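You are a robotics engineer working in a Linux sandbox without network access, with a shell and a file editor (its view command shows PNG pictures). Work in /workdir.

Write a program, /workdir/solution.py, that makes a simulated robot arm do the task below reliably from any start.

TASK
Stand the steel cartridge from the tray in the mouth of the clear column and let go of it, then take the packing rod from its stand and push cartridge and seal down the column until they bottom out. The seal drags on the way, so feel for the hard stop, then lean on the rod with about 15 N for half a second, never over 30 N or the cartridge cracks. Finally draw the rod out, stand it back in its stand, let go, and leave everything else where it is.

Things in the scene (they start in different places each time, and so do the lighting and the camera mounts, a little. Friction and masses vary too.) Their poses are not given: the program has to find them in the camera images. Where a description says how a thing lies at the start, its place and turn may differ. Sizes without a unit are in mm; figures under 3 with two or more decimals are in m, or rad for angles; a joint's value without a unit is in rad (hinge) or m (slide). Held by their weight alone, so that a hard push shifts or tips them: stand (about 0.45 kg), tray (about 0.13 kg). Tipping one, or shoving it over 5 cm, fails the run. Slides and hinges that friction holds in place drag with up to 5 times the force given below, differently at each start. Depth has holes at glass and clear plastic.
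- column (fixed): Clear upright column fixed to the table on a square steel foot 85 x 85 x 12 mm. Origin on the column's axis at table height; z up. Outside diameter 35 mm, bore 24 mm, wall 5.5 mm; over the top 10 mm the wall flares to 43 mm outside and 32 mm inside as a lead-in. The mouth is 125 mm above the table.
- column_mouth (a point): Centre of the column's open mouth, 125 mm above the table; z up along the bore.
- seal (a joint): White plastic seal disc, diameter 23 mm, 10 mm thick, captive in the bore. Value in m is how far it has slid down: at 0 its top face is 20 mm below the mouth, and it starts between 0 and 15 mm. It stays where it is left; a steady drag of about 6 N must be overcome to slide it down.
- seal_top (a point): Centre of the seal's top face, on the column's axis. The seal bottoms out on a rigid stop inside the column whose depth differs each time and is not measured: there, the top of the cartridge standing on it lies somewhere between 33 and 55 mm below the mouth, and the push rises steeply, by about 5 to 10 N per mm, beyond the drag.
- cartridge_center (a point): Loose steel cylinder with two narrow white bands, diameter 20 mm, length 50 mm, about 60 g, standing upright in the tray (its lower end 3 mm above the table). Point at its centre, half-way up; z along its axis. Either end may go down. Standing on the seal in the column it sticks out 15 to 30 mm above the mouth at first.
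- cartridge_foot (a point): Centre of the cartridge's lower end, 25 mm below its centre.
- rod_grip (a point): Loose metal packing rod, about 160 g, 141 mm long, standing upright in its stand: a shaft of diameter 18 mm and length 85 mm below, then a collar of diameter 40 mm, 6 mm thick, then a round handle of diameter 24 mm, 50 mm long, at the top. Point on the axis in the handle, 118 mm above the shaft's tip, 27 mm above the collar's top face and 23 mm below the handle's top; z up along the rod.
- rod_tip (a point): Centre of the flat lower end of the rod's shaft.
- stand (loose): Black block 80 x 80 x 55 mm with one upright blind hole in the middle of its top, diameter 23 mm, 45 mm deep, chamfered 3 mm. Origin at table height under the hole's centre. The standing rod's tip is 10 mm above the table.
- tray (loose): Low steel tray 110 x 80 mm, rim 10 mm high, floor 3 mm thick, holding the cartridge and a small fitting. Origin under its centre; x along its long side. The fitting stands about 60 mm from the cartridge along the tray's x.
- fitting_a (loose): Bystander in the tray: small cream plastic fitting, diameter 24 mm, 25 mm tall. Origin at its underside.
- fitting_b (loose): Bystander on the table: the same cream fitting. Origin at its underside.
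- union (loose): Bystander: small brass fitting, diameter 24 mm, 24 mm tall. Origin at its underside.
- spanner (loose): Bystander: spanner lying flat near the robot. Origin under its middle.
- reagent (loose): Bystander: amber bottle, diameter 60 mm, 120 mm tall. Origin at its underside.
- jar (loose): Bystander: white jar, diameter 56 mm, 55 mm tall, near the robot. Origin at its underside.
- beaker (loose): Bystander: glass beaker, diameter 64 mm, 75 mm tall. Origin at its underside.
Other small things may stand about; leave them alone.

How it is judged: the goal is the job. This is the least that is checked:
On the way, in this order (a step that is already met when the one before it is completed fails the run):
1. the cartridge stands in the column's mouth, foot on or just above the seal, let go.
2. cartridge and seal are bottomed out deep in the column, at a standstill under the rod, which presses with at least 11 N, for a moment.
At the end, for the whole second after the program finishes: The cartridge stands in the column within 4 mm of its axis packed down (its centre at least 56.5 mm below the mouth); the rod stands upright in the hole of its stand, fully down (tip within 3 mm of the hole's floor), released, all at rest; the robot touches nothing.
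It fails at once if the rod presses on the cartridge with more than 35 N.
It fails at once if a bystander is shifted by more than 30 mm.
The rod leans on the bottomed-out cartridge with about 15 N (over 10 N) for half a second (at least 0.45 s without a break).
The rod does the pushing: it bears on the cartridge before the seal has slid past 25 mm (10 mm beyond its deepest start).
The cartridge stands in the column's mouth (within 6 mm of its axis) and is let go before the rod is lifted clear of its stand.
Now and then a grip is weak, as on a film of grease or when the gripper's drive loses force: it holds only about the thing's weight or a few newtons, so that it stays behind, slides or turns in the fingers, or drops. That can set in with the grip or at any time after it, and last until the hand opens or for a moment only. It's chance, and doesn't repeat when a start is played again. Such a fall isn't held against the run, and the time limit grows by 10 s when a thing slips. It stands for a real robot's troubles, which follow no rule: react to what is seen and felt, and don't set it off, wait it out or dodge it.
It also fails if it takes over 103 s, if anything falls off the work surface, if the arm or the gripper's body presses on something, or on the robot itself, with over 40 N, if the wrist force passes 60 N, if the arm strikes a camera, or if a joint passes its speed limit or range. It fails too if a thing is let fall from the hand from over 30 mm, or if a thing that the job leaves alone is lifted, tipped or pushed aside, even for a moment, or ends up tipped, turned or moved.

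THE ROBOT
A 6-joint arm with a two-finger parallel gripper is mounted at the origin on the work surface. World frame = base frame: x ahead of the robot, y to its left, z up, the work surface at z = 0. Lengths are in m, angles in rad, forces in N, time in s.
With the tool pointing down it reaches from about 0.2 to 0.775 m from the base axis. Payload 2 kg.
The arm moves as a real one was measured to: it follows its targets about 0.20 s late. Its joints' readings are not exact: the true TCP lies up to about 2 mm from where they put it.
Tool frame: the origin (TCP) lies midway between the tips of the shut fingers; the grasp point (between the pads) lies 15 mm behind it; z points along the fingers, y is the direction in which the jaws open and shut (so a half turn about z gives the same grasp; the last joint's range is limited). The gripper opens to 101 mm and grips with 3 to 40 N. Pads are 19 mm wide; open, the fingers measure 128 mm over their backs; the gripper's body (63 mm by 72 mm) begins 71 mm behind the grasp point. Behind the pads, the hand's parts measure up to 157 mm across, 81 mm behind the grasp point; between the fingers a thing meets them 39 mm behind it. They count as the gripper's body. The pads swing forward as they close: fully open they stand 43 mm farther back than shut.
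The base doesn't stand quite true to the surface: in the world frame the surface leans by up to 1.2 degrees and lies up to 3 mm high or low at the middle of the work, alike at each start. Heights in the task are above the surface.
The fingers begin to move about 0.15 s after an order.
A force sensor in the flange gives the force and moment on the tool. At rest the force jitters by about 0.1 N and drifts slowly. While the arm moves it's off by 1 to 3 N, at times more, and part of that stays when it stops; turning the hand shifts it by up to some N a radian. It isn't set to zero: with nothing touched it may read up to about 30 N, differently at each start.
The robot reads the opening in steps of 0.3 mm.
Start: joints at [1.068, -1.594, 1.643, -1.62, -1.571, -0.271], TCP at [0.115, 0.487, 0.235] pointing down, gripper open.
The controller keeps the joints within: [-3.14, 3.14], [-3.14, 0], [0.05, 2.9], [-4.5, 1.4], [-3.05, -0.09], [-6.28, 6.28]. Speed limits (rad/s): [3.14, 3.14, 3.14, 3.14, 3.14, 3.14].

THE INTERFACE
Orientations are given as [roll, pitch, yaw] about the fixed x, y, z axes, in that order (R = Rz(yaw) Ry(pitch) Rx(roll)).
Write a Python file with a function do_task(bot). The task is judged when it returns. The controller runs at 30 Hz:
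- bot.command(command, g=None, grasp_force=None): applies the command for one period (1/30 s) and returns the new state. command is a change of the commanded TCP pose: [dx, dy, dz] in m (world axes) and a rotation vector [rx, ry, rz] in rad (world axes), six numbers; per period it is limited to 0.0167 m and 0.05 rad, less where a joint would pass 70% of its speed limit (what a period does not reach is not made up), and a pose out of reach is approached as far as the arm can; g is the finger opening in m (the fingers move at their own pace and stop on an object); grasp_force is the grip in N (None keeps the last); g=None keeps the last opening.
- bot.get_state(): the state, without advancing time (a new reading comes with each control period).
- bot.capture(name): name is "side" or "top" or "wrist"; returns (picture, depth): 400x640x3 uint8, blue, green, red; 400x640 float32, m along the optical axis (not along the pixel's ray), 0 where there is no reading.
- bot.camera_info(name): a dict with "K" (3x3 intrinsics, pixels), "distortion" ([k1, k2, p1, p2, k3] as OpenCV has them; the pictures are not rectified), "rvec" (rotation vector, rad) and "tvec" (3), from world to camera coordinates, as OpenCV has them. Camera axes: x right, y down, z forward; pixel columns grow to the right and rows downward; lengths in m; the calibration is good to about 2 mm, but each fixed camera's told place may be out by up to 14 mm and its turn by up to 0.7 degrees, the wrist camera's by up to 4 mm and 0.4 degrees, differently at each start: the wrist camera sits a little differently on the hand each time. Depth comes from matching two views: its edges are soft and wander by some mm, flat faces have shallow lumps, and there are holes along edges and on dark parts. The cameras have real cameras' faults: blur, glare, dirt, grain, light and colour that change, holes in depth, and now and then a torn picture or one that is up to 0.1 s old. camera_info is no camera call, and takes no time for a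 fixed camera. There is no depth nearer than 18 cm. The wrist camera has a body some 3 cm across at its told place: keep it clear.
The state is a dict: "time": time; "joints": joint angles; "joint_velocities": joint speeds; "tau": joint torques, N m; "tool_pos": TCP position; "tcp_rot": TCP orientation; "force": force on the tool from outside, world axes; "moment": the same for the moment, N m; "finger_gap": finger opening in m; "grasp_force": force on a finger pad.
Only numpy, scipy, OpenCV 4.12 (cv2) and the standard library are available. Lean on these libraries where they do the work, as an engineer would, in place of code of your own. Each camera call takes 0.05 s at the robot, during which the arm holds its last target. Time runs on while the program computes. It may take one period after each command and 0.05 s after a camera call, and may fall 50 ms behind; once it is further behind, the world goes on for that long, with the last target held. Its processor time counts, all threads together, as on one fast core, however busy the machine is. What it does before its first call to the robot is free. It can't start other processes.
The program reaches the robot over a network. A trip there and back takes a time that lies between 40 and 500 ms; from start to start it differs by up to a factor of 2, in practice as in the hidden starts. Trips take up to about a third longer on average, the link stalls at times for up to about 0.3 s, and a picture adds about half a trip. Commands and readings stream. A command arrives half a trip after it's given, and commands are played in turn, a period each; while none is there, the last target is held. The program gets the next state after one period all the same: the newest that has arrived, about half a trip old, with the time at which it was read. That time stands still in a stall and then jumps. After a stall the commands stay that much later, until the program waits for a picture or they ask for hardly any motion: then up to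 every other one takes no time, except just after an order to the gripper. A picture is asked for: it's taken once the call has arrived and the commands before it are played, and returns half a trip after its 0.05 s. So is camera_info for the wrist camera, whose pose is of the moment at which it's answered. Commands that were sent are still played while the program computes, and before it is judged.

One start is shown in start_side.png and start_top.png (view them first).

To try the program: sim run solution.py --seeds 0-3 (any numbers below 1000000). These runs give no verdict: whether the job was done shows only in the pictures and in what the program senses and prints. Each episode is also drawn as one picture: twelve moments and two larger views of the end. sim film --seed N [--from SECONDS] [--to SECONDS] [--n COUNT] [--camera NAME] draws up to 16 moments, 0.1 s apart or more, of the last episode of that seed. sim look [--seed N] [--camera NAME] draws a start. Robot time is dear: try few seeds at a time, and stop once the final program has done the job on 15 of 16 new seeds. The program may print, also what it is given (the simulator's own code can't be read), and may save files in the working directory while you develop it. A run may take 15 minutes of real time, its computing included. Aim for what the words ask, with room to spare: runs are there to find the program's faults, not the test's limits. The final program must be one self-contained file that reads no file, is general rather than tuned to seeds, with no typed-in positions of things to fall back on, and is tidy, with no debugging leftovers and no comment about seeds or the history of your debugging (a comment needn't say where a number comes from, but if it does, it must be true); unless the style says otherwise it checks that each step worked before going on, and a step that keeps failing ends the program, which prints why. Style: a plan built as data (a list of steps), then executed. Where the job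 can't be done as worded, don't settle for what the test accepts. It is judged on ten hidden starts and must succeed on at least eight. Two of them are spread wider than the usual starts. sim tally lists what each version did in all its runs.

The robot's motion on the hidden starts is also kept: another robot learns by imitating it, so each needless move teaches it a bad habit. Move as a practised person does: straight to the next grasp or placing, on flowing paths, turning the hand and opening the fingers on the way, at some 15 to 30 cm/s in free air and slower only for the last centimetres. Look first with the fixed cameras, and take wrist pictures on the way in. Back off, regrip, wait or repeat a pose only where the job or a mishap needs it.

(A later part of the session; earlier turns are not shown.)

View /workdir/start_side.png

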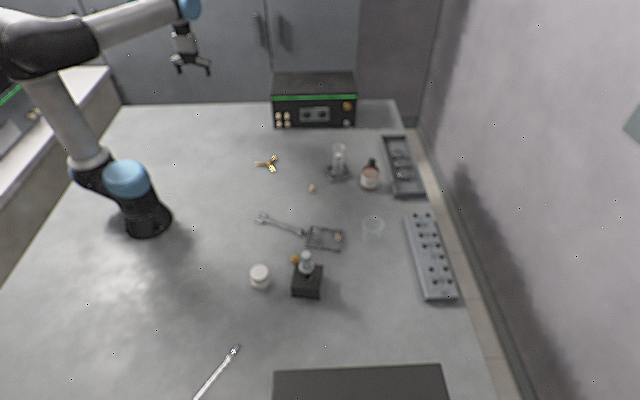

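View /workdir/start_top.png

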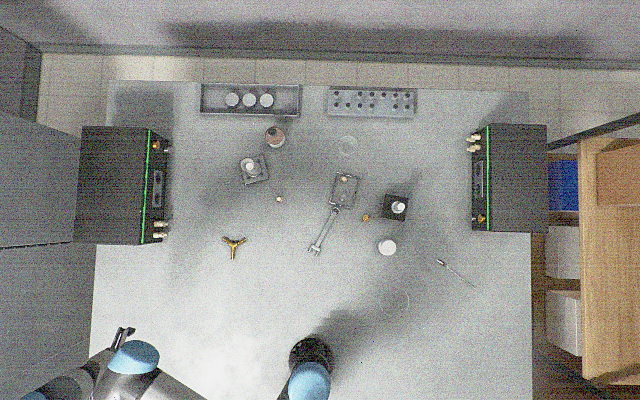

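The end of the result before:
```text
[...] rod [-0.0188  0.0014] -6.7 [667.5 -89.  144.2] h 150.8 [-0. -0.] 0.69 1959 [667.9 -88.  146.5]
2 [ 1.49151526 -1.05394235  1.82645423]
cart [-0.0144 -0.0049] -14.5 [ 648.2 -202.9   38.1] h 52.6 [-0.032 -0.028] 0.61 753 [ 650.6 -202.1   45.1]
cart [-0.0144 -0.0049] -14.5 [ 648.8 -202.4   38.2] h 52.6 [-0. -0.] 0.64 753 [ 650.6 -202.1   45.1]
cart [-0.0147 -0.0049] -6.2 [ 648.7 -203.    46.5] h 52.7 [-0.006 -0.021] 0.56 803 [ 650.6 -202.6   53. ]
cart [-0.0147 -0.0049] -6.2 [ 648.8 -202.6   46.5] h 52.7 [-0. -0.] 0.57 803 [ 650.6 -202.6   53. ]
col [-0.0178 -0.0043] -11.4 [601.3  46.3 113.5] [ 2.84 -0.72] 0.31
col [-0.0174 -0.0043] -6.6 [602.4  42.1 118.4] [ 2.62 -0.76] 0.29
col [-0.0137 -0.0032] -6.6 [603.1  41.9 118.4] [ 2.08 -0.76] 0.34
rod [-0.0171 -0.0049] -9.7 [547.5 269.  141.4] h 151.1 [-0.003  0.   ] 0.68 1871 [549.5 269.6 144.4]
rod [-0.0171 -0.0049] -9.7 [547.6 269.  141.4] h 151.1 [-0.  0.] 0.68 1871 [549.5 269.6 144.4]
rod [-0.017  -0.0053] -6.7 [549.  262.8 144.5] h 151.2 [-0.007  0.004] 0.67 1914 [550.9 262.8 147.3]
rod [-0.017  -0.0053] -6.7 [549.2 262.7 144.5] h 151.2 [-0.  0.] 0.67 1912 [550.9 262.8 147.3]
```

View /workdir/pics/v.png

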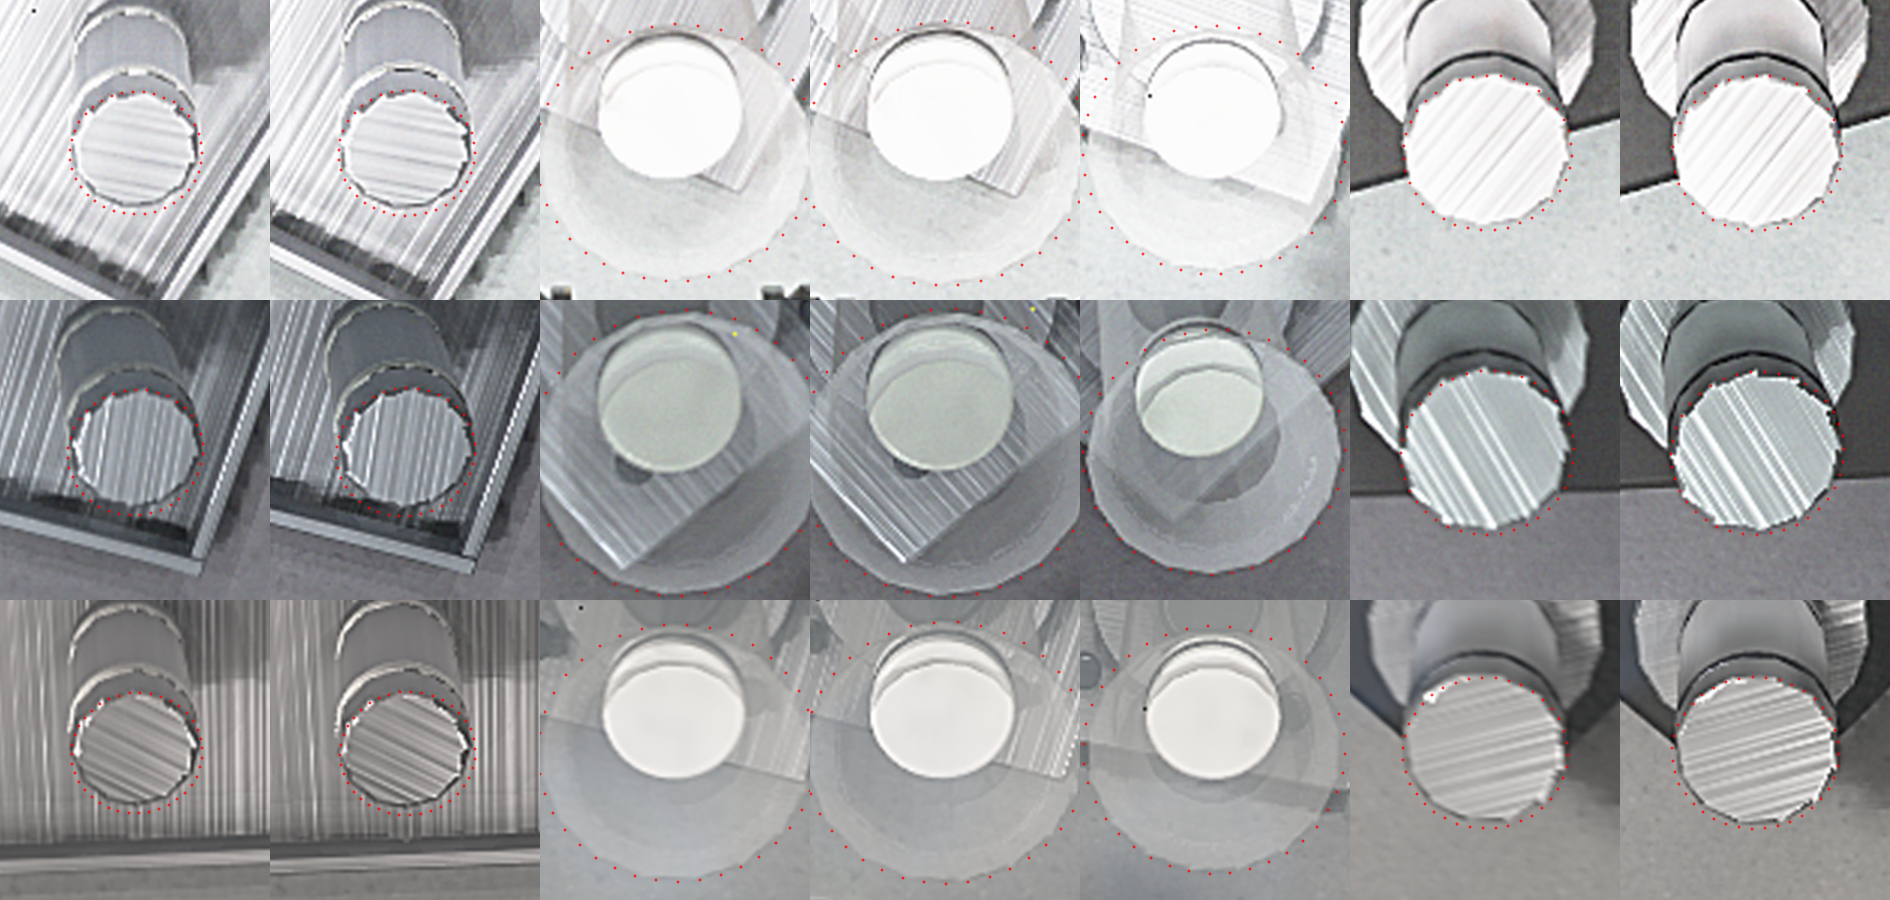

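```bash
cd /workdir; python3 -c "import scipy,numpy;print(scipy.__version__,numpy.__version__)"
cat > solution.py <<'E'
"""Stand a cartridge in a column, pack it down with a rod, and put the rod back.

The job is the list PLAN at the end of this file; do_task executes it. Geometry is in
metres in the table frame: the base frame, tilted so that the work surface is z = 0.
"""
from collections import deque
from dataclasses import dataclass
from typing import Callable, NamedTuple

import cv2
import numpy as np
from scipy import ndimage
from scipy.optimize import least_squares
from scipy.spatial.transform import Rotation, Slerp

DT = 1 / 30
UP = np.array([0.0, 0.0, 1.0])

# Speeds, m/s and rad/s.
TRAVEL, APPROACH, INSERT, PUSH, CREEP = 0.28, 0.15, 0.05, 0.025, 0.004
TURN = 1.2

# Sizes of the fixtures.
MOUTH_HEIGHT, MOUTH_RADIUS, TUBE_RADIUS, TUBE_BASE = 0.125, 0.0215, 0.0175, 0.018
SEAL_DEPTHS = (0.020, 0.035)    # of the seal's top below the mouth, at the start
STOP_DEPTHS = (0.033, 0.055)    # of the cartridge's top below the mouth, bottomed out
HOLE_DEPTH = 0.045

LEAN_FORCE, LEAN_TIME, FORCE_LIMIT = 15.0, 0.7, 26.0
TRIES = 4


class Mishap(Exception):
    """A step did not work, and may be tried again."""


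class Slipped(Mishap):
    """The thing is no longer in the hand."""


def unit(v):
    return v / np.linalg.norm(v, axis=-1, keepdims=True)


def flat_distance(a, b):
    return np.linalg.norm((a - b)[..., :2], axis=-1)


def at_height(point, z):
    return np.array([point[0], point[1], z])


def turn_onto(source, target):
    """The shortest rotation that takes one direction to another."""
    return Rotation.align_vectors([target], [source])[0]


def pointing_down(yaw):
    return Rotation.from_euler("xyz", [np.pi, 0, yaw])


class Pose(NamedTuple):
    p: np.ndarray
    r: Rotation

    def apply(self, points):
        return points @ self.r.as_matrix().T + self.p

    def inv(self):
        return Pose(-self.r.inv().apply(self.p), self.r.inv())

    def of(self, other):
        return Pose(self.apply(other.p), self.r * other.r)

    def moved(self, shift):
        return Pose(self.p + shift, self.r)


class Axis(NamedTuple):
    """Where a round thing is: the centre of its lower end and the direction to its top."""
    foot: np.ndarray
    up: np.ndarray

    def at(self, length):
        return self.foot + length * self.up

    def carried_by(self, pose):
        return Axis(pose.apply(self.foot), pose.r.apply(self.up))

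    @property
    def upright(self):
        return self.up[2] > 0.9


@dataclass(frozen=True)
class Thing:
    """A loose thing made of coaxial cylinders (from, to, radius), listed from its foot."""
    name: str
    parts: tuple
    grip: float          # distance of the fingertips from the foot, held upright
    lying_grip: float    # the same when it is picked up lying
    force: float
    lying_slopes: tuple  # of its axis at rest on a flat surface

    @property
    def length(self):
        return self.parts[-1][1]

    @property
    def width(self):
        return 2 * self.parts[-1][2]

    @property
    def opening(self):
        return self.width + 0.025

    def distance(self, points, axis):
        """Signed distance of points from the surface."""
        along = (points - axis.foot) @ axis.up
        across = np.linalg.norm(points - axis.foot - np.outer(along, axis.up), axis=1)
        gaps = [np.c_[across - r, abs(along - (a + b) / 2) - (b - a) / 2] for a, b, r in self.parts]
        return np.min([np.hypot(*np.maximum(g, 0).T) + np.minimum(g.max(1), 0) for g in gaps], axis=0)

    def surface(self, axes):
        """Sample points and their normals on the sides and upper faces, for each of the axes."""
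        rings, inner = [], 0.0
        for a, b, r in reversed(self.parts):
            rings += [(z, r, 0) for z in np.linspace(a + 0.002, b - 0.002, int((b - a) / 0.009) + 1)]
            rings += [(b, radius, 1) for radius in np.arange(r - 0.002, inner, -0.003)]
            inner = r
        angles = np.linspace(0, 2 * np.pi, 12, endpoint=False)
        z, r, face = (np.repeat(column, len(angles))[:, None] for column in np.transpose(rings))
        angles = np.tile(angles, len(rings))[:, None]
        foot, up = (np.array(column)[:, None] for column in zip(*axes))
        side = unit(np.cross(up, [0.48, 0.6, 0.64]))
        outward = np.cos(angles) * side + np.sin(angles) * np.cross(up, side)
        return foot + z * up + r * outward, np.where(face, up, outward)


CARTRIDGE = Thing("cartridge", ((0, 0.05, 0.01),), 0.037, 0.033, 25.0, (0.0,))
ROD = Thing("rod", ((0, 0.085, 0.009), (0.085, 0.091, 0.02), (0.091, 0.141, 0.012)),
            0.103, 0.108, 40.0, (0.13, -0.16))


# ---------------------------------------------------------------- seeing

class Lens:
    """A camera's intrinsics, with the ray of every pixel."""

    def __init__(self, info):
        self.matrix, self.distortion = info["K"], info["distortion"]
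        pixels = np.mgrid[:640, :400].T.reshape(-1, 1, 2).astype(np.float32)
        rays = cv2.undistortPoints(pixels, self.matrix, self.distortion).reshape(400, 640, 2)
        self.rays = np.dstack([rays, np.ones((400, 640), np.float32)])

    def project(self, points):
        """Pixel rows and columns of points in the camera frame."""
        xy = points[..., :2] / np.maximum(points[..., 2:], 1e-3)
        r2 = np.minimum((xy ** 2).sum(-1, keepdims=True), 2.0)
        k1, k2, _, _, k3 = self.distortion
        uv = xy * (1 + r2 * (k1 + r2 * (k2 + r2 * k3))) * np.diag(self.matrix)[:2] + self.matrix[:2, 2]
        return np.array([uv[..., 1], uv[..., 0]])


class View:
    """A depth picture and the pose it was taken from."""

    def __init__(self, depth, lens, pose):
        self.depth, self.lens, self.pose = depth, lens, pose
        self.rays = lens.rays @ pose.r.as_matrix().T.astype(np.float32)
        self.cloud = self.rays * depth[..., None] + pose.p.astype(np.float32)

    def points(self, stride=1):
        return self.cloud[::stride, ::stride][self.depth[::stride, ::stride] > 0].astype(float)

    def holes_at(self, height):
        """Where the rays of the larger depth holes cross a height."""
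        rays = self.rays[ndimage.binary_opening(self.depth == 0) & (self.rays[..., 2] < -0.3)]
        return self.pose.p + rays * (height - self.pose.p[2]) / rays[:, 2:]


def told_pose(info):
    return Pose(np.ravel(info["tvec"]), Rotation.from_rotvec(np.ravel(info["rvec"]))).inv()


def fit_surface(points):
    """The work surface as z = c . (x, y, 1), from points in front of the robot."""
    reach = np.hypot(*points[:, :2].T)
    points = points[(reach > 0.25) & (reach < 0.78) & (abs(points[:, 2]) < 0.04)]
    if len(points) < 200:
        raise Mishap("the work surface is not in view")
    terms = np.c_[points[:, :2], np.ones(len(points))]
    plane = np.array([0, 0, np.median(points[:, 2])])
    for tolerance in (0.025, 0.012, 0.006, 0.003):
        near = abs(points[:, 2] - terms @ plane) < tolerance
        plane = np.linalg.lstsq(terms[near], points[near, 2], rcond=None)[0]
    return plane


def surface_frame(plane):
    return Pose(plane[2] * UP, turn_onto(UP, unit(np.r_[-plane[:2], 1])))


def correct_mount(depth, lens, mount, gap):
    """Shift the wrist camera's told mount until the open fingertips fit their outline."""
    fingers = cv2.morphologyEx(np.uint8(depth < 0.2), cv2.MORPH_OPEN, np.ones((5, 5)))
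    inside = ndimage.distance_transform_edt(fingers) - ndimage.distance_transform_edt(1 - fingers)
    x, y, z = 0.0095, gap / 2 + 0.0005, -0.044
    edges = np.vstack([np.linspace([x, y + 0.012, z], [x, y + 0.006, z], 15),
                       np.linspace([x - 0.002, y, z], [0.002 - x, y, z], 20),
                       np.linspace([-x, y, z - 0.002], [-x, y, z - 0.010], 5)])
    edges = np.vstack([edges, edges * [1, -1, 1]])
    swelling = 2.8  # pixels by which depth overdraws an outline

    def misfit(shift_mm):
        pixels = lens.project(mount.moved(shift_mm / 1000).inv().apply(edges))
        return ndimage.map_coordinates(inside, pixels, order=1, mode="nearest") - swelling

    fit = least_squares(misfit, least_squares(misfit, np.zeros(3)).x, loss="soft_l1")
    if np.linalg.norm(fit.x) > 9 or np.median(abs(fit.fun)) > 3:
        raise Mishap("the fingers do not show clearly in the wrist camera")
    return mount.moved(fit.x / 1000)


class Grid:
    """A raster over the work surface."""
    CELL, CORNER, SHAPE = 0.004, np.array([-0.2, -0.8]), (300, 400)

    @classmethod
    def cells(cls, points):
        index = ((points[..., :2] - cls.CORNER) / cls.CELL).astype(int)
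        return tuple(np.clip(index[..., k], 0, cls.SHAPE[k] - 1) for k in (0, 1))

    @classmethod
    def place(cls, cell):
        return np.append(cls.CORNER + (np.array(cell) + 0.5) * cls.CELL, 0)

    @classmethod
    def ring(cls, inner, outer):
        n = int(outer / cls.CELL) + 1
        radius = np.hypot(*np.mgrid[-n:n + 1, -n:n + 1]) * cls.CELL
        return np.uint8((radius >= inner) & (radius <= outer))

    @classmethod
    def count(cls, points, inner, outer):
        """How many of the points lie in a ring round each cell."""
        counts = np.zeros(cls.SHAPE, np.float32)
        np.add.at(counts, cls.cells(points), 1)
        return cv2.filter2D(counts, -1, np.float32(cls.ring(inner, outer)))


def spot_things(view):
    """Rough places of cartridge, column and rod in the top view: each is a core in a surround."""
    points = view.points()
    points = points[np.hypot(*points[:, :2].T) < 0.88]

    def band(low, high):
        return points[(points[:, 2] > low) & (points[:, 2] < high)]

    signatures = {  # core points, their radius and usual number; surround points and their ring
        "cartridge": (band(0.036, 0.065), 0.011, 22, band(-0.01, 0.016), (0.020, 0.036)),
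        "column": (view.holes_at(0.115), 0.023, 100, band(0.007, 0.02), (0.024, 0.042)),
        "rod": (band(0.125, 0.17), 0.014, 50, band(0.04, 0.07), (0.026, 0.038)),
    }
    places = {}
    for name, (core, radius, usual, surround, ring) in signatures.items():
        share = Grid.count(surround, *ring) / (Grid.count(points, *ring) + 1)
        score = ndimage.gaussian_filter(np.minimum(Grid.count(core, 0, radius) / usual, 1) * share ** 2, 0.7)
        if score.max() < 0.25:
            raise Mishap(f"the {name} does not show in the top camera")
        places[name] = Grid.place(ndimage.maximum_position(score))
    return places


def spot_changes(before, now):
    """Places where something low has appeared in a fixed camera's view, the largest first."""
    valid = (before.depth > 0) & (now.depth > 0)
    risen = ndimage.uniform_filter(np.where(valid, now.cloud[..., 2] - before.cloud[..., 2], 0), 3)
    arm = ndimage.binary_dilation((now.depth > 0) & (now.cloud[..., 2] > 0.17), iterations=5)
    labels, _ = ndimage.label((risen > 0.009) & valid & ~arm)
    sizes = np.bincount(labels.ravel())[1:]
    places = [np.median(now.cloud[labels == k + 1], axis=0) for k in np.argsort(-sizes)[:6] if sizes[k] >= 25]
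    return [place.astype(float) for place in places if 0.2 < np.hypot(*place[:2]) < 0.85 and place[2] > 0]


def evidence(view, thing, axes):
    """For each axis, the shares of the thing's facing surface that the view confirms and refutes."""
    points, normals = thing.surface(axes)
    facing = np.maximum((unit(view.pose.p - points) * normals).sum(-1), 0)
    seen = view.pose.inv().apply(points)
    depth = ndimage.map_coordinates(view.depth, view.lens.project(seen), order=0)
    beyond = depth - seen[..., 2]
    weight = np.sqrt(facing) * (depth > 0) / np.sqrt(facing).sum(1, keepdims=True)
    agrees = np.exp(-(beyond * np.maximum(facing, 0.4) / 0.003) ** 2)
    return (weight * agrees).sum(1), (weight * (1 - agrees) * (beyond > 0)).sum(1)


def refine(points, thing, guess):
    """Fit the thing to the points near a guess of its axis."""
    across = np.linalg.svd(guess.up[None])[2][1:]
    pivot = 0.7 * thing.length

    def axis(x):
        up = unit(guess.up + x[3:] @ across / 100)
        return Axis(guess.at(pivot) + x[:3] / 1000 - pivot * up, up)

    x = np.zeros(5)
    for reach, scale in ((0.006, 2.0), (0.003, 1.0)):
        near = points[abs(thing.distance(points, axis(x))) < reach]
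        near = near[::len(near) // 500 + 1]
        x = least_squares(lambda x: np.r_[thing.distance(near, axis(x)) * 1000, 0.3 * x], x,
                          loss="soft_l1", f_scale=scale, ftol=1e-3, max_nfev=15).x
    return axis(x)


def best_match(view, points, thing, guesses, least):
    """The best of the guesses, refined, if at least that share of it is confirmed; else None."""
    if not guesses:
        return None
    confirmed, refuted = evidence(view, thing, guesses)
    for k in np.argsort(refuted - confirmed)[:3]:
        axis = refine(points, thing, guesses[k])
        (yes,), (no,) = evidence(view, thing, [axis])
        if yes > least and no < 0.3 * yes:
            return axis
    return None


def find_loose(view, thing, near, may_lie):
    """The thing's axis, standing or lying close to a rough place, or None."""
    points = view.points(2)
    points = points[(flat_distance(points, near) < thing.length + 0.03) & (points[:, 2] > 0.006)]
    seeds = points[(flat_distance(points, near) < 0.045) & (points[:, 2] > 0.014)]
    seeds = seeds[np.unique(np.round(seeds / 0.004), axis=0, return_index=True)[1]]
    tops = seeds[seeds[:, 2] > thing.length - 0.006]
    tops = tops[np.argsort(-tops[:, 2])[:300]]
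    axis = best_match(view, points, thing, [Axis(top - thing.length * UP, UP) for top in tops], 0.5)
    if axis or not may_lie:
        return axis
    start, end, radius = max(thing.parts, key=lambda part: part[2])
    seeds = seeds[seeds[:, 2] > 1.6 * radius]
    headings = np.linspace(0, 2 * np.pi, 32, endpoint=False)
    ups = [unit(np.array([np.cos(h), np.sin(h), slope])) for h in headings for slope in thing.lying_slopes]
    guesses = [Axis(seed - radius * UP - (start + end) / 2 * up, up)
               for seed in seeds[::len(seeds) // 80 + 1] for up in ups]
    return best_match(view, points, thing, guesses, 0.5)


def find_held(view, thing, hand, hold):
    """The thing's axis in the tool frame, where it may have slid or turned, or None."""
    points = hand.inv().apply(view.points(2))
    fingers = (points[:, 2] < 0.002) & (abs(points[:, 1]) > thing.width / 2 - 0.003)
    points = hand.apply(points[~fingers & (np.linalg.norm(points, axis=1) < thing.length)])
    turns = [Rotation.from_rotvec([0, angle, 0]) for angle in np.arange(-0.9, 0.91, 0.1)]
    guesses = [Axis(hold.at(slide), hold.up).carried_by(hand.of(Pose(np.zeros(3), turn)))
               for turn in turns for slide in np.arange(-0.036, 0.019, 0.003)]
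    axis = best_match(view, points, thing, guesses, 0.2)
    return axis and axis.carried_by(hand.inv())


def find_column(view, near):
    """The centre of the column's mouth, from the outline of the hole it leaves in the depth."""
    floor = fit_surface(view.points(6)) @ [near[0], near[1], 1]
    holes = cv2.morphologyEx(np.uint8(view.depth == 0), cv2.MORPH_OPEN, np.ones((3, 3)))
    in_front = (view.depth > 0) & (view.cloud[..., 2] > floor + MOUTH_HEIGHT + 0.005)
    outline = (holes > cv2.erode(holes, np.ones((3, 3)))) & ~ndimage.binary_dilation(in_front, iterations=6)
    below_seal = (view.depth > 0) & (view.cloud[..., 2] < floor + 0.07)
    rays = view.rays[outline & ndimage.binary_dilation(below_seal)][::2].astype(float)
    heights = np.append(np.linspace(TUBE_BASE, MOUTH_HEIGHT - 0.01, 30), MOUTH_HEIGHT) + floor
    radii = np.append(np.full(30, TUBE_RADIUS), MOUTH_RADIUS) - 0.0007
    crossings = view.pose.p[:2] + (rays[:, :2] / rays[:, 2:])[:, None] * (heights - view.pose.p[2])[:, None]

    def misfit(xy_mm, crossings):
        return 1000 * (np.linalg.norm(crossings - xy_mm / 1000, axis=2) - radii).min(1)

    xy = near[:2] * 1000
    for reach, scale in ((25, 3.0), (3, 0.5)):
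        close = crossings[misfit(xy, crossings) < reach]
        if len(close) < 40:
            raise Mishap("the column does not show in the wrist camera")
        xy = least_squares(misfit, xy, args=(close,), loss="cauchy", f_scale=scale, ftol=1e-4).x
    if np.sum(abs(misfit(xy, close)) < 1) < 60:
        raise Mishap("the column's outline does not fit")
    return np.append(xy / 1000, floor + MOUTH_HEIGHT)


def level_in_column(view, mouth, low, high):
    """Height of the face seen on the column's axis between two heights above the mouth, or None."""
    points = view.points()
    heights = points[flat_distance(points, mouth) < 0.008, 2]
    heights = heights[(heights > mouth[2] + low) & (heights < mouth[2] + high)]
    return np.median(heights) if len(heights) > 30 else None


# ---------------------------------------------------------------- planning

def hand_points(gap):
    """Points that fill the fingers, knuckles, body, wrist and camera, in the tool frame."""
    side = gap / 2
    boxes = [((-0.010, side, -0.035), (0.010, side + 0.014, 0)),
             ((-0.018, side, -0.085), (0.018, side + 0.035, -0.040)),
             ((-0.036, 0, -0.125), (0.036, 0.079, -0.088)),
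             ((-0.045, 0, -0.380), (0.045, 0.045, -0.140)),
             ((0.050, 0, -0.190), (0.118, 0.025, -0.152))]
    half = np.vstack([np.mgrid[tuple(slice(a, b, 1j * (int((b - a) / 0.025) + 2)) for a, b in zip(*box))]
                      .reshape(3, -1).T for box in boxes])
    return np.vstack([half, half * [1, -1, 1]])


def within_reach(pose):
    """Whether the arm takes a tool pose without stretching or folding fully."""
    tool, side, link, shoulder = 0.333, 0.133, 0.100, 0.163 * UP
    pointing = pose.r.apply(UP)
    wrist = pose.p - tool * pointing
    if np.hypot(*wrist[:2]) < 0.22:
        return False
    heading = np.arctan2(wrist[1], wrist[0]) - np.arcsin(side / np.hypot(*wrist[:2]))
    sideways = np.array([-np.sin(heading), np.cos(heading), 0])
    forearm_end = wrist - side * sideways - link * unit(np.cross(pointing, sideways))
    return abs(pointing @ sideways) < 0.93 and 0.25 < np.linalg.norm(forearm_end - shoulder) < 0.80


class Obstacles:
    """The height of what stands on the table, from the top camera; glass counts as beaker-high."""
    MARGINS = ((0.004, 30.0), (0.014, 6.0), (0.030, 1.0))  # distance, cost of coming within it

    def __init__(self, view):
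        smooth = View(cv2.medianBlur(view.depth, 3), view.lens, view.pose)
        points = np.vstack([smooth.points(), view.holes_at(0.075)])
        points = points[(points[:, 2] > 0.008) & (points[:, 2] < 0.2)]
        self.heights = np.zeros(Grid.SHAPE, np.float32)
        np.maximum.at(self.heights, Grid.cells(points), points[:, 2])
        self.shift = np.zeros(3)  # from the top camera's idea of a place to the wrist camera's
        self.swollen = []

    def set(self, place, radius, height):
        row, column = Grid.cells(place - self.shift)
        cv2.circle(self.heights, (int(column), int(row)), round(radius / Grid.CELL), float(height), -1)
        self.swollen = [cv2.dilate(self.heights, Grid.ring(0, margin)) for margin, _ in self.MARGINS]

    def cost(self, points):
        """How near each set of points (last but one index) comes to anything."""
        cells = Grid.cells(points - self.shift)
        return sum(cost * (heights[cells] + margin > points[..., 2]).any(-1)
                   for heights, (margin, cost) in zip(self.swollen, self.MARGINS))

    def route(self, start, goal, load):
        """The shortest clear way for the points of a load between two poses, as poses to pass."""
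        def between(share, z):
            return Pose(at_height(start.p + share * (goal.p - start.p), z), turn(share))

        turn = Slerp([0, 1], Rotation.concatenate([start.r, goal.r]))
        shares = np.linspace(0, 1, 21)
        costs, ways = [], []
        turned = load @ turn(shares).as_matrix().transpose(0, 2, 1)
        base = max(start.p[2], goal.p[2])
        for top in (base, base + 0.025, base + 0.05, base + 0.1):
            for climb, descend in ((0.5, 0.5), (0.3, 0.7), (0.3, 1), (0, 0.7), (0, 1)):
                corners = [0, climb + 1e-6, descend - 1e-6, 1]
                path = start.p + np.outer(shares, goal.p - start.p)
                path[:, 2] = np.interp(shares, corners, [start.p[2], top, top, goal.p[2]])
                way = [between(share, top) for share in sorted({climb, descend})] + [goal]
                length = np.linalg.norm(np.diff([start.p] + [pose.p for pose in way], axis=0), axis=1).sum()
                costs.append(length + 0.1 * self.cost(turned + path[:, None])[1:-1].sum())
                ways.append(way)
        straight = turned + (start.p + np.outer(shares, goal.p - start.p))[:, None]
        costs.append(np.linalg.norm(goal.p - start.p) + 0.1 * self.cost(straight)[1:-1].sum())
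        ways.append([goal])
        return ways[np.argmin(costs)]


# ---------------------------------------------------------------- moving

class Arm:
    """Streams commands and keeps the commanded pose and the readings, in the table frame."""

    def __init__(self, bot):
        self.bot = bot
        self.frame = Pose(np.zeros(3), Rotation.identity())
        self.forces = deque(maxlen=3)
        self.opening, self.grip, self.holding = None, None, None
        self.read(bot.get_state())
        self.target = self.pose

    def set_frame(self, frame):
        self.frame = frame
        self.read(self.bot.get_state())
        self.target = self.pose

    def read(self, state):
        world = Pose(np.array(state["tool_pos"]), Rotation.from_euler("xyz", state["tcp_rot"]))
        self.pose = self.frame.inv().of(world)
        self.time, self.gap, self.pad_force = state["time"], state["finger_gap"], state["grasp_force"]
        self.forces.append(self.frame.r.inv().apply(state["force"]))

    @property
    def force(self):
        return np.mean(self.forces, axis=0)

    def step(self, target=None):
        target = target or self.target
        change = self.frame.r.apply([target.p - self.target.p, (target.r * self.target.r.inv()).as_rotvec()])
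        self.target = target
        self.read(self.bot.command(change.ravel(), g=self.opening, grasp_force=self.grip))
        if self.holding and self.gap < self.holding.width - 0.007:
            thing, self.holding = self.holding, None
            raise Slipped(f"the {thing.name} slipped out of the hand")

    def wait(self, done, seconds):
        for _ in range(round(seconds / DT)):
            if done():
                return True
            self.step()
        return done()

    def move(self, *legs):
        """Pass through (pose, speed) legs in one motion, with rounded corners and soft ends."""
        poses, times = [self.target], [0.0]
        for pose, speed in legs:
            seconds = max(np.linalg.norm(pose.p - poses[-1].p) / speed,
                          (pose.r * poses[-1].r.inv()).magnitude() / TURN, 1e-4)
            poses.append(pose)
            times.append(times[-1] + seconds)
        window = np.hanning(15)[1:-1]
        clock = np.clip(np.arange(-5, times[-1] / DT + 7) * DT, 0, times[-1])
        path = np.c_[clock, np.transpose([np.interp(clock, times, c) for c in zip(*(pose.p for pose in poses))])]
        path = ndimage.convolve1d(path, window / window.sum(), axis=0, mode="nearest")
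        path[-1] = [times[-1], *poses[-1].p]
        turns = Slerp(times, Rotation.concatenate([pose.r for pose in poses]))(np.clip(path[:, 0], 0, times[-1]))
        for point, turn in zip(path[:, 1:], turns):
            previous = self.target
            try:
                self.step(Pose(point, turn))
            except Slipped:
                self.coast(point - previous.p)
                raise

    def coast(self, stride):
        """Come softly to rest from a motion of one stride per period."""
        for share in np.linspace(1, 0, 7)[1:-1]:
            self.step(self.target.moved(share * stride))

    def settle(self, tolerance=0.0015):
        """Wait for the arm to catch up with its target."""
        if not self.wait(lambda: np.linalg.norm(self.pose.p - self.target.p) < tolerance, 2.0):
            self.target = self.pose
            raise Mishap("the arm did not reach its target")

    def lower(self, floor, speed_at, stop):
        """Go down, giving way sideways, until the target's at `floor` (False) or `stop(push)` (True)."""
        zero, speed = self.force, 0.0
        while self.target.p[2] > floor + 1e-6:
            force = self.force - zero
            if stop(force[2]):
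                return True
            left = self.target.p[2] - floor
            wanted = min(speed_at(self.target.p[2]), np.sqrt(2 * 0.3 * left))
            if self.target.p[2] < self.pose.p[2] - 0.45 * max(speed, wanted) - 0.0005 and wanted <= CREEP:
                wanted = 0.0  # the readings have stalled
            speed = min(wanted, speed + 0.8 * DT)
            sideways = np.linalg.norm(force[:2])
            give = force[:2] / max(sideways, 1e-6) * np.clip((sideways - 4) * 0.0005, 0, 0.004)
            self.step(self.target.moved(np.append(give * DT, -min(speed * DT, left))))
        return False

    def close_on(self, thing):
        self.opening, self.grip = 0.0, thing.force
        self.wait(lambda: self.pad_force > 0.6 * thing.force or self.gap < thing.width / 2, 1.5)
        if abs(self.gap - thing.width) > 0.005:
            raise Slipped(f"the fingers missed the {thing.name}")
        self.holding = thing

    def let_go(self, thing):
        self.holding, self.opening = None, thing.opening
        if not self.wait(lambda: self.gap > thing.width + 0.004, 2.0):
            raise Mishap("the fingers did not open")


def slowing(*stages):
    """Speed as a function of height, from a first speed and then (height, speed) stages."""
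    first, *rest = stages
    return lambda z: min([first] + [np.sqrt(v ** 2 + 2 * 0.3 * max(z - level, 0)) for level, v in rest])


# ---------------------------------------------------------------- the job

class Job:
    """What is known of the scene, and the actions that the plan is made of."""

    def __init__(self, bot):
        self.bot, self.arm = bot, Arm(bot)
        self.lenses, self.first_views, self.camera_poses = {}, {}, {}
        self.mount = self.obstacles = self.home = None
        self.rough = {}       # places by name, from the top camera
        self.seen = {}        # each loose thing's axis when it last stood or lay free
        self.lost = set()     # things that have slipped and are yet to be found
        self.hold = None      # axis of the held thing in the tool frame
        self.mouth = None     # centre of the column's mouth
        self.hole = None      # centre of the floor of the stand's hole
        self.cartridge_top = None

    # -- looking

    def survey(self):
        """Find the work surface and the things in the fixed cameras, and true the wrist camera."""
        arm = self.arm
        arm.set_frame(Pose(np.zeros(3), Rotation.identity()))
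        views, planes = {}, {}
        for name in ("top", "side", "wrist"):
            depth, info = self.bot.capture(name)[1], self.bot.camera_info(name)
            self.lenses[name], pose = Lens(info), told_pose(info)
            if name == "wrist":
                self.mount = correct_mount(depth, self.lenses[name], arm.pose.inv().of(pose), arm.gap)
                pose = arm.pose.of(self.mount)
            views[name] = View(depth, self.lenses[name], pose)
            planes[name] = fit_surface(views[name].points(4))
        slope = np.average([plane[:2] for plane in planes.values()], axis=0, weights=[1, 1, 2])
        height = planes["wrist"] @ [*arm.pose.p[:2], 1] - slope @ arm.pose.p[:2]
        arm.set_frame(surface_frame(np.append(slope, height)))
        self.home = arm.pose
        for name in ("top", "side"):
            self.camera_poses[name] = surface_frame(planes[name]).inv().of(views[name].pose)
            self.first_views[name] = View(views[name].depth, self.lenses[name], self.camera_poses[name])
        self.rough = spot_things(self.first_views["top"])
        self.obstacles = Obstacles(self.first_views["top"])
        self.obstacles.set(self.rough["column"], MOUTH_RADIUS, MOUTH_HEIGHT)

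    def place_of(self, name):
        return self.rough[name] + self.obstacles.shift

    def look(self):
        self.arm.settle()
        depth = self.bot.capture("wrist")[1]
        self.arm.read(self.bot.get_state())
        return View(depth, self.lenses["wrist"], self.arm.pose.of(self.mount))

    def check_hold(self, thing, view):
        hold = find_held(view, thing, self.arm.pose, self.hold)
        if hold is None:
            raise Mishap(f"the {thing.name} does not show between the fingers")
        print("HOLD", thing.name, self.hold.foot.round(4), hold.foot.round(4), hold.up.round(3))
        self.hold = hold

    # -- getting about

    def load(self):
        """Points of the hand and of what it holds, in the tool frame."""
        thing = self.arm.holding
        if not thing:
            return hand_points(self.arm.opening)
        return np.vstack([hand_points(thing.width), thing.surface([self.hold])[0][0, ::5]])

    def choose(self, poses, gap, rise):
        """Of the poses that would do, a reachable one that is clear and needs little turning."""
        hand = hand_points(gap)

        def cost(pose):
            natural = pointing_down(np.arctan2(pose.p[1], pose.p[0]))
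            turning = (pose.r * natural.inv()).magnitude() + 0.7 * (pose.r * self.arm.target.r.inv()).magnitude()
            points = pose.apply(hand)
            return turning + self.obstacles.cost(points[points[:, 2] > 0.034])

        poses = [pose for pose in poses if within_reach(pose) and within_reach(pose.moved(rise * UP))]
        if not poses:
            raise Mishap("the place is out of reach")
        return min(poses, key=cost)

    def travel(self, goal, rise=0.0):
        """Go to a pose in one motion, first rising straight clear of where the hand is."""
        start = self.arm.target.moved(rise * UP)
        way = self.obstacles.route(start, goal, self.load())
        self.arm.move((start, APPROACH), *((pose, TRAVEL) for pose in way))

    def standing(self, foot, turn):
        """The hand's pose, nearest to a turn, that stands the held thing upright at a point."""
        turn = turn_onto(turn.apply(self.hold.up), UP) * turn
        return Pose(foot - turn.apply(self.hold.foot), turn)

    def carry_over(self, foot, height):
        """Bring the held thing upright to a height over the point where its foot is to stand."""
        thing = self.arm.holding
        first = self.standing(foot, self.arm.target.r)
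        turns = [Rotation.from_rotvec(angle * UP) * first.r for angle in np.arange(-15, 17) * np.pi / 16]
        pose = self.choose([self.standing(foot, turn) for turn in turns], thing.opening, height)
        self.travel(pose.moved(height * UP), self.way_out())

    def way_out(self):
        """How far to rise straight so that the hand and its load are clear of a bore or of a thing."""
        arm = self.arm
        if not arm.holding:
            tops = [axis.at(thing.length) for thing, axis in self.seen.items()]
            rims = [top[2] + 0.025 for top in tops if flat_distance(top, arm.target.p) < 0.04]
            return max([0.0] + [rim - arm.target.p[2] for rim in rims])
        foot = arm.target.apply(self.hold.foot)
        bores = [self.mouth, None if self.hole is None else self.hole + HOLE_DEPTH * UP]
        rims = [bore[2] + 0.03 for bore in bores if bore is not None and flat_distance(bore, foot) < 0.03]
        return max([0.0] + [rim - foot[2] for rim in rims + [0.045]])

    def hover_over(self, thing, top):
        """Go to where the wrist camera sees the thing, on the way to grasping it from above."""
        self.arm.opening = thing.opening
        grasp = top - (thing.length - thing.grip) * UP
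        poses = [Pose(grasp, pointing_down(yaw)) for yaw in np.arange(32) * np.pi / 16]
        height = top[2] + 0.05 - grasp[2]
        self.travel(self.choose(poses, thing.opening, height).moved(height * UP), self.way_out())

    # -- the steps

    def pick(self, thing):
        arm = self.arm
        height = thing.length + (0.003 if thing is CARTRIDGE else 0.010)
        top = self.seen[thing].at(thing.length) if thing in self.seen else self.place_of(thing.name) + height * UP
        self.hover_over(thing, top)
        axis = find_loose(self.look(), thing, top, may_lie=False)
        if axis is None:
            raise Mishap(f"the {thing.name} does not show in the wrist camera")
        print("SEEN", thing.name, top.round(4), axis.at(thing.length).round(4), axis.up.round(3))
        axis = Axis(axis.at(thing.length) - thing.length * UP, UP)
        if not self.seen:
            self.obstacles.shift = at_height(axis.foot - top, 0)
        if thing is ROD and self.hole is None:
            self.hole = axis.foot
        self.seen[thing] = axis
        grasp = Pose(axis.at(thing.grip), arm.target.r)
        arm.move((Pose(axis.at(thing.length + 0.02), grasp.r), APPROACH), (grasp.moved(0.01 * UP), APPROACH), (grasp, INSERT))
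        arm.close_on(thing)
        self.hold = axis.carried_by(grasp.inv())
        self.obstacles.set(axis.foot, 0.028 if thing is ROD else 0.018, 0.055 if thing is ROD else 0.0)

    def seat(self, thing):
        arm = self.arm
        mouth = self.place_of("column") + MOUTH_HEIGHT * UP if self.mouth is None else self.mouth
        self.carry_over(mouth - SEAL_DEPTHS[1] * UP, SEAL_DEPTHS[1] + 0.04)
        view = self.look()
        self.check_hold(thing, view)
        self.mouth = find_column(view, mouth)
        seal = level_in_column(view, self.mouth, -SEAL_DEPTHS[1] - 0.005, 0.004 - SEAL_DEPTHS[0])
        print("MOUTH", mouth.round(4), self.mouth.round(4), seal)
        if seal is None:
            seal = self.mouth[2] - SEAL_DEPTHS[1]
        goal = self.standing(at_height(self.mouth, seal), arm.target.r)
        above = goal.p[2] + self.mouth[2] - seal
        arm.move((Pose(at_height(goal.p, above + 0.015), goal.r), APPROACH))
        arm.lower(goal.p[2], slowing(INSERT, (goal.p[2] + 0.003, 0.015)), lambda push: push > 5)
        arm.settle()
        self.seen[thing] = Axis(at_height(self.mouth, seal), UP)
        self.cartridge_top = seal + thing.length
        self.obstacles.set(self.mouth, MOUTH_RADIUS, self.cartridge_top)
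        arm.let_go(thing)

    def pack(self, thing):
        arm = self.arm
        deepest = self.mouth - STOP_DEPTHS[1] * UP
        self.carry_over(deepest, self.cartridge_top + 0.025 - deepest[2])
        view = self.look()
        self.check_hold(thing, view)
        print("CART", self.cartridge_top, level_in_column(view, self.mouth, 0.005, 0.036), find_column(view, self.mouth).round(4))
        goal = self.standing(self.mouth, arm.target.r)
        level = goal.p[2]
        arm.move((Pose(at_height(goal.p, arm.target.p[2] - 0.005), goal.r), APPROACH))
        zero = arm.force[2]
        print("PUSH", arm.time, level, zero)
        arm.lower(level - STOP_DEPTHS[1] - 0.015,
                  slowing(INSERT, (level + self.cartridge_top - self.mouth[2] + 0.003, PUSH), (level - STOP_DEPTHS[0] + 0.003, CREEP)),
                  lambda push: push > 15 and arm.pose.p[2] < level - 0.028 or push > 26)
        for _ in range(45):
            arm.step(arm.target.moved(np.clip(0.0002 * (arm.force[2] - zero - 15), -0.002, 0.002) * DT * UP))
        self.obstacles.set(self.mouth, MOUTH_RADIUS, MOUTH_HEIGHT)

    def stow(self, thing):
        arm = self.arm
        self.carry_over(self.hole, HOLE_DEPTH + 0.025)
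        self.check_hold(thing, self.look())
        goal = self.standing(self.hole + 0.0007 * UP, arm.target.r)
        arm.move((goal.moved((HOLE_DEPTH + 0.012) * UP), APPROACH))
        arm.lower(goal.p[2], slowing(INSERT, (goal.p[2] + 0.002, 0.015)), lambda push: push > 5)
        arm.settle()
        arm.let_go(thing)
        arm.move((arm.target.moved(0.08 * UP), APPROACH))
        axis = find_loose(self.look(), thing, self.hole, False)
        print("END", self.hole.round(4), axis)


def do_task(bot):
    job = Job(bot)
    job.survey(); job.pick(CARTRIDGE); job.seat(CARTRIDGE); job.pick(ROD); job.pack(ROD); job.stow(ROD)
E
cat > dev/wrap.py <<'E'

# ---- dev harness
import pickle as _pk, time as _tm, traceback as _tb
_inner=do_task
class _Bot:
    def __init__(s,b): s.b=b; s.log=[]; s.pics=[]; s.info={}; s.c=np.zeros(3); s.hook=globals().get('_hook')
    def command(s,c,g=None,grasp_force=None):
        if s.hook: g,grasp_force=s.hook(s,g,grasp_force)
        st=s.b.command(c,g=g,grasp_force=grasp_force); s.c=s.c+np.array(c[:3]); s.log.append((s.c,g,st)); return st
    def get_state(s): return s.b.get_state()
    def capture(s,n):
        p,d=s.b.capture(n); s.pics.append((n,p,d,s.b.get_state())); return p,d
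    def camera_info(s,n): s.info[n]=s.b.camera_info(n); return s.info[n]
_calls=[]
def _spy(name):
    f=globals()[name]
    def g(*a,**k):
        t=_tm.process_time(); r='raised'
        try: r=f(*a,**k); return r
        finally: _calls.append((name,[('view',x.depth,tuple(x.pose)) if isinstance(x,View) else x.name if isinstance(x,Thing) else tuple(x) if isinstance(x,tuple) else x for x in a],k,tuple(r) if isinstance(r,tuple) else r,_tm.process_time()-t))
    globals()[name]=g
for _n in ('find_loose','find_held','find_column','spot_changes'): _spy(_n)
def do_task(bot):
    b=_Bot(bot); s0=bot.get_state()
    try: _inner(b)
    except Exception: print(_tb.format_exc())
    f='/workdir/data/r_%d.pkl'%(_tm.time_ns()%10**9); print(f)
    _pk.dump(dict(s0=s0,log=b.log,pics=b.pics,info=b.info,calls=_calls),open(f,'wb'))
E
cat > dev/go.sh <<'E'
#!/bin/bash
cd /workdir; cat solution.py $HOOK dev/wrap.py > dev/try.py; sim run dev/try.py --seeds "$@" | tee log.txt; python3 dev/ren.py
E
chmod +x dev/go.sh
cat > dev/off.py <<'E'
import sys;sys.path.insert(0,'.')
from solution import *
import pickle,time
np.set_printoptions(suppress=True,precision=4,linewidth=170)
class B:
    def __init__(s,o): s.o=o
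    def get_state(s): return s.o['state']
    def capture(s,n): return s.o[n][0][:2]
    def camera_info(s,n): return s.o[n][0][2]
E=[]
for k in range(13):
    o=pickle.load(open('data/g%d.pkl'%k,'rb'));j=Job(B(o));t=time.process_time();j.survey()
    e=(j.mount.p-[.0966,-.005,-.1732])*1e3;E.append(e)
    print(k,e,j.arm.frame.p[2].round(4),j.arm.frame.r.as_rotvec(),[v[:2] for v in j.rough.values()],round(time.process_time()-t,2))
print(np.mean(E,0))
E
OMP_NUM_THREADS=1 python3 dev/off.py
```

```text
1.16.1 2.3.5
0 [ 2.5066 -1.4741 -0.0067] 0.0063 [-0.0026  0.0231  0.    ] [array([0.61 , 0.166]), array([0.498, 0.07 ]), array([ 0.546, -0.098])] 0.46
1 [1.279  2.621  0.2477] 0.0056 [-0.003   0.0201  0.    ] [array([0.438, 0.31 ]), array([ 0.466, -0.234]), array([ 0.654, -0.07 ])] 0.47
2 [ 2.4177 -1.0814 -0.2026] 0.0043 [-0.003   0.0116  0.    ] [array([ 0.662, -0.202]), array([0.614, 0.042]), array([0.562, 0.266])] 0.38
3 [-0.8039 -0.5053  1.1358] 0.0084 [-0.0097  0.0184  0.    ] [array([0.626, 0.13 ]), array([ 0.462, -0.142]), array([ 0.674, -0.146])] 0.39
4 [-0.7197 -0.2855 -3.1077] 0.0062 [-0.0036  0.0205  0.    ] [array([0.546, 0.09 ]), array([0.646, 0.182]), array([ 0.554, -0.158])] 0.41
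5 [-2.6198 -1.4549 -2.9031] 0.0051 [-0.0029  0.016   0.    ] [array([ 0.458, -0.198]), array([0.582, 0.074]), array([0.682, 0.19 ])] 0.39
6 [-0.3875 -1.3836  1.7536] 0.0076 [-0.0076  0.0156  0.    ] [array([ 0.642, -0.206]), array([ 0.526, -0.046]), array([0.586, 0.15 ])] 0.39
7 [0.027  0.4914 0.4149] 0.0074 [-0.0067  0.0148  0.    ] [array([0.61 , 0.198]), array([ 0.546, -0.03 ]), array([ 0.658, -0.198])] 0.4
8 [1.2934 0.8201 0.0673] 0.0084 [-0.0071  0.0158  0.    ] [array([ 0.482, -0.278]), array([0.522, 0.222]), array([ 0.538, -0.114])] 0.4
9 [-0.044  -1.9631 -0.471 ] 0.0054 [-0.0006  0.0167  0.    ] [array([ 0.59, -0.03]), array([0.558, 0.258]), array([ 0.634, -0.15 ])] 0.39
10 [ 2.2439  2.4265 -2.0614] 0.0039 [0.0002 0.0206 0.    ] [array([0.614, 0.142]), array([0.518, 0.03 ]), array([ 0.622, -0.262])] 0.41
11 [ 3.6676 -1.4504 -2.0258] 0.0065 [-0.0055  0.0156  0.    ] [array([ 0.586, -0.198]), array([0.586, 0.166]), array([ 0.682, -0.066])] 0.32
12 [-2.1535  0.2079  2.0403] 0.004 [-0.0036  0.0172  0.    ] [array([0.526, 0.334]), array([ 0.698, -0.058]), array([ 0.55 , -0.302])] 0.39
[ 0.5159 -0.2332 -0.3937]
```

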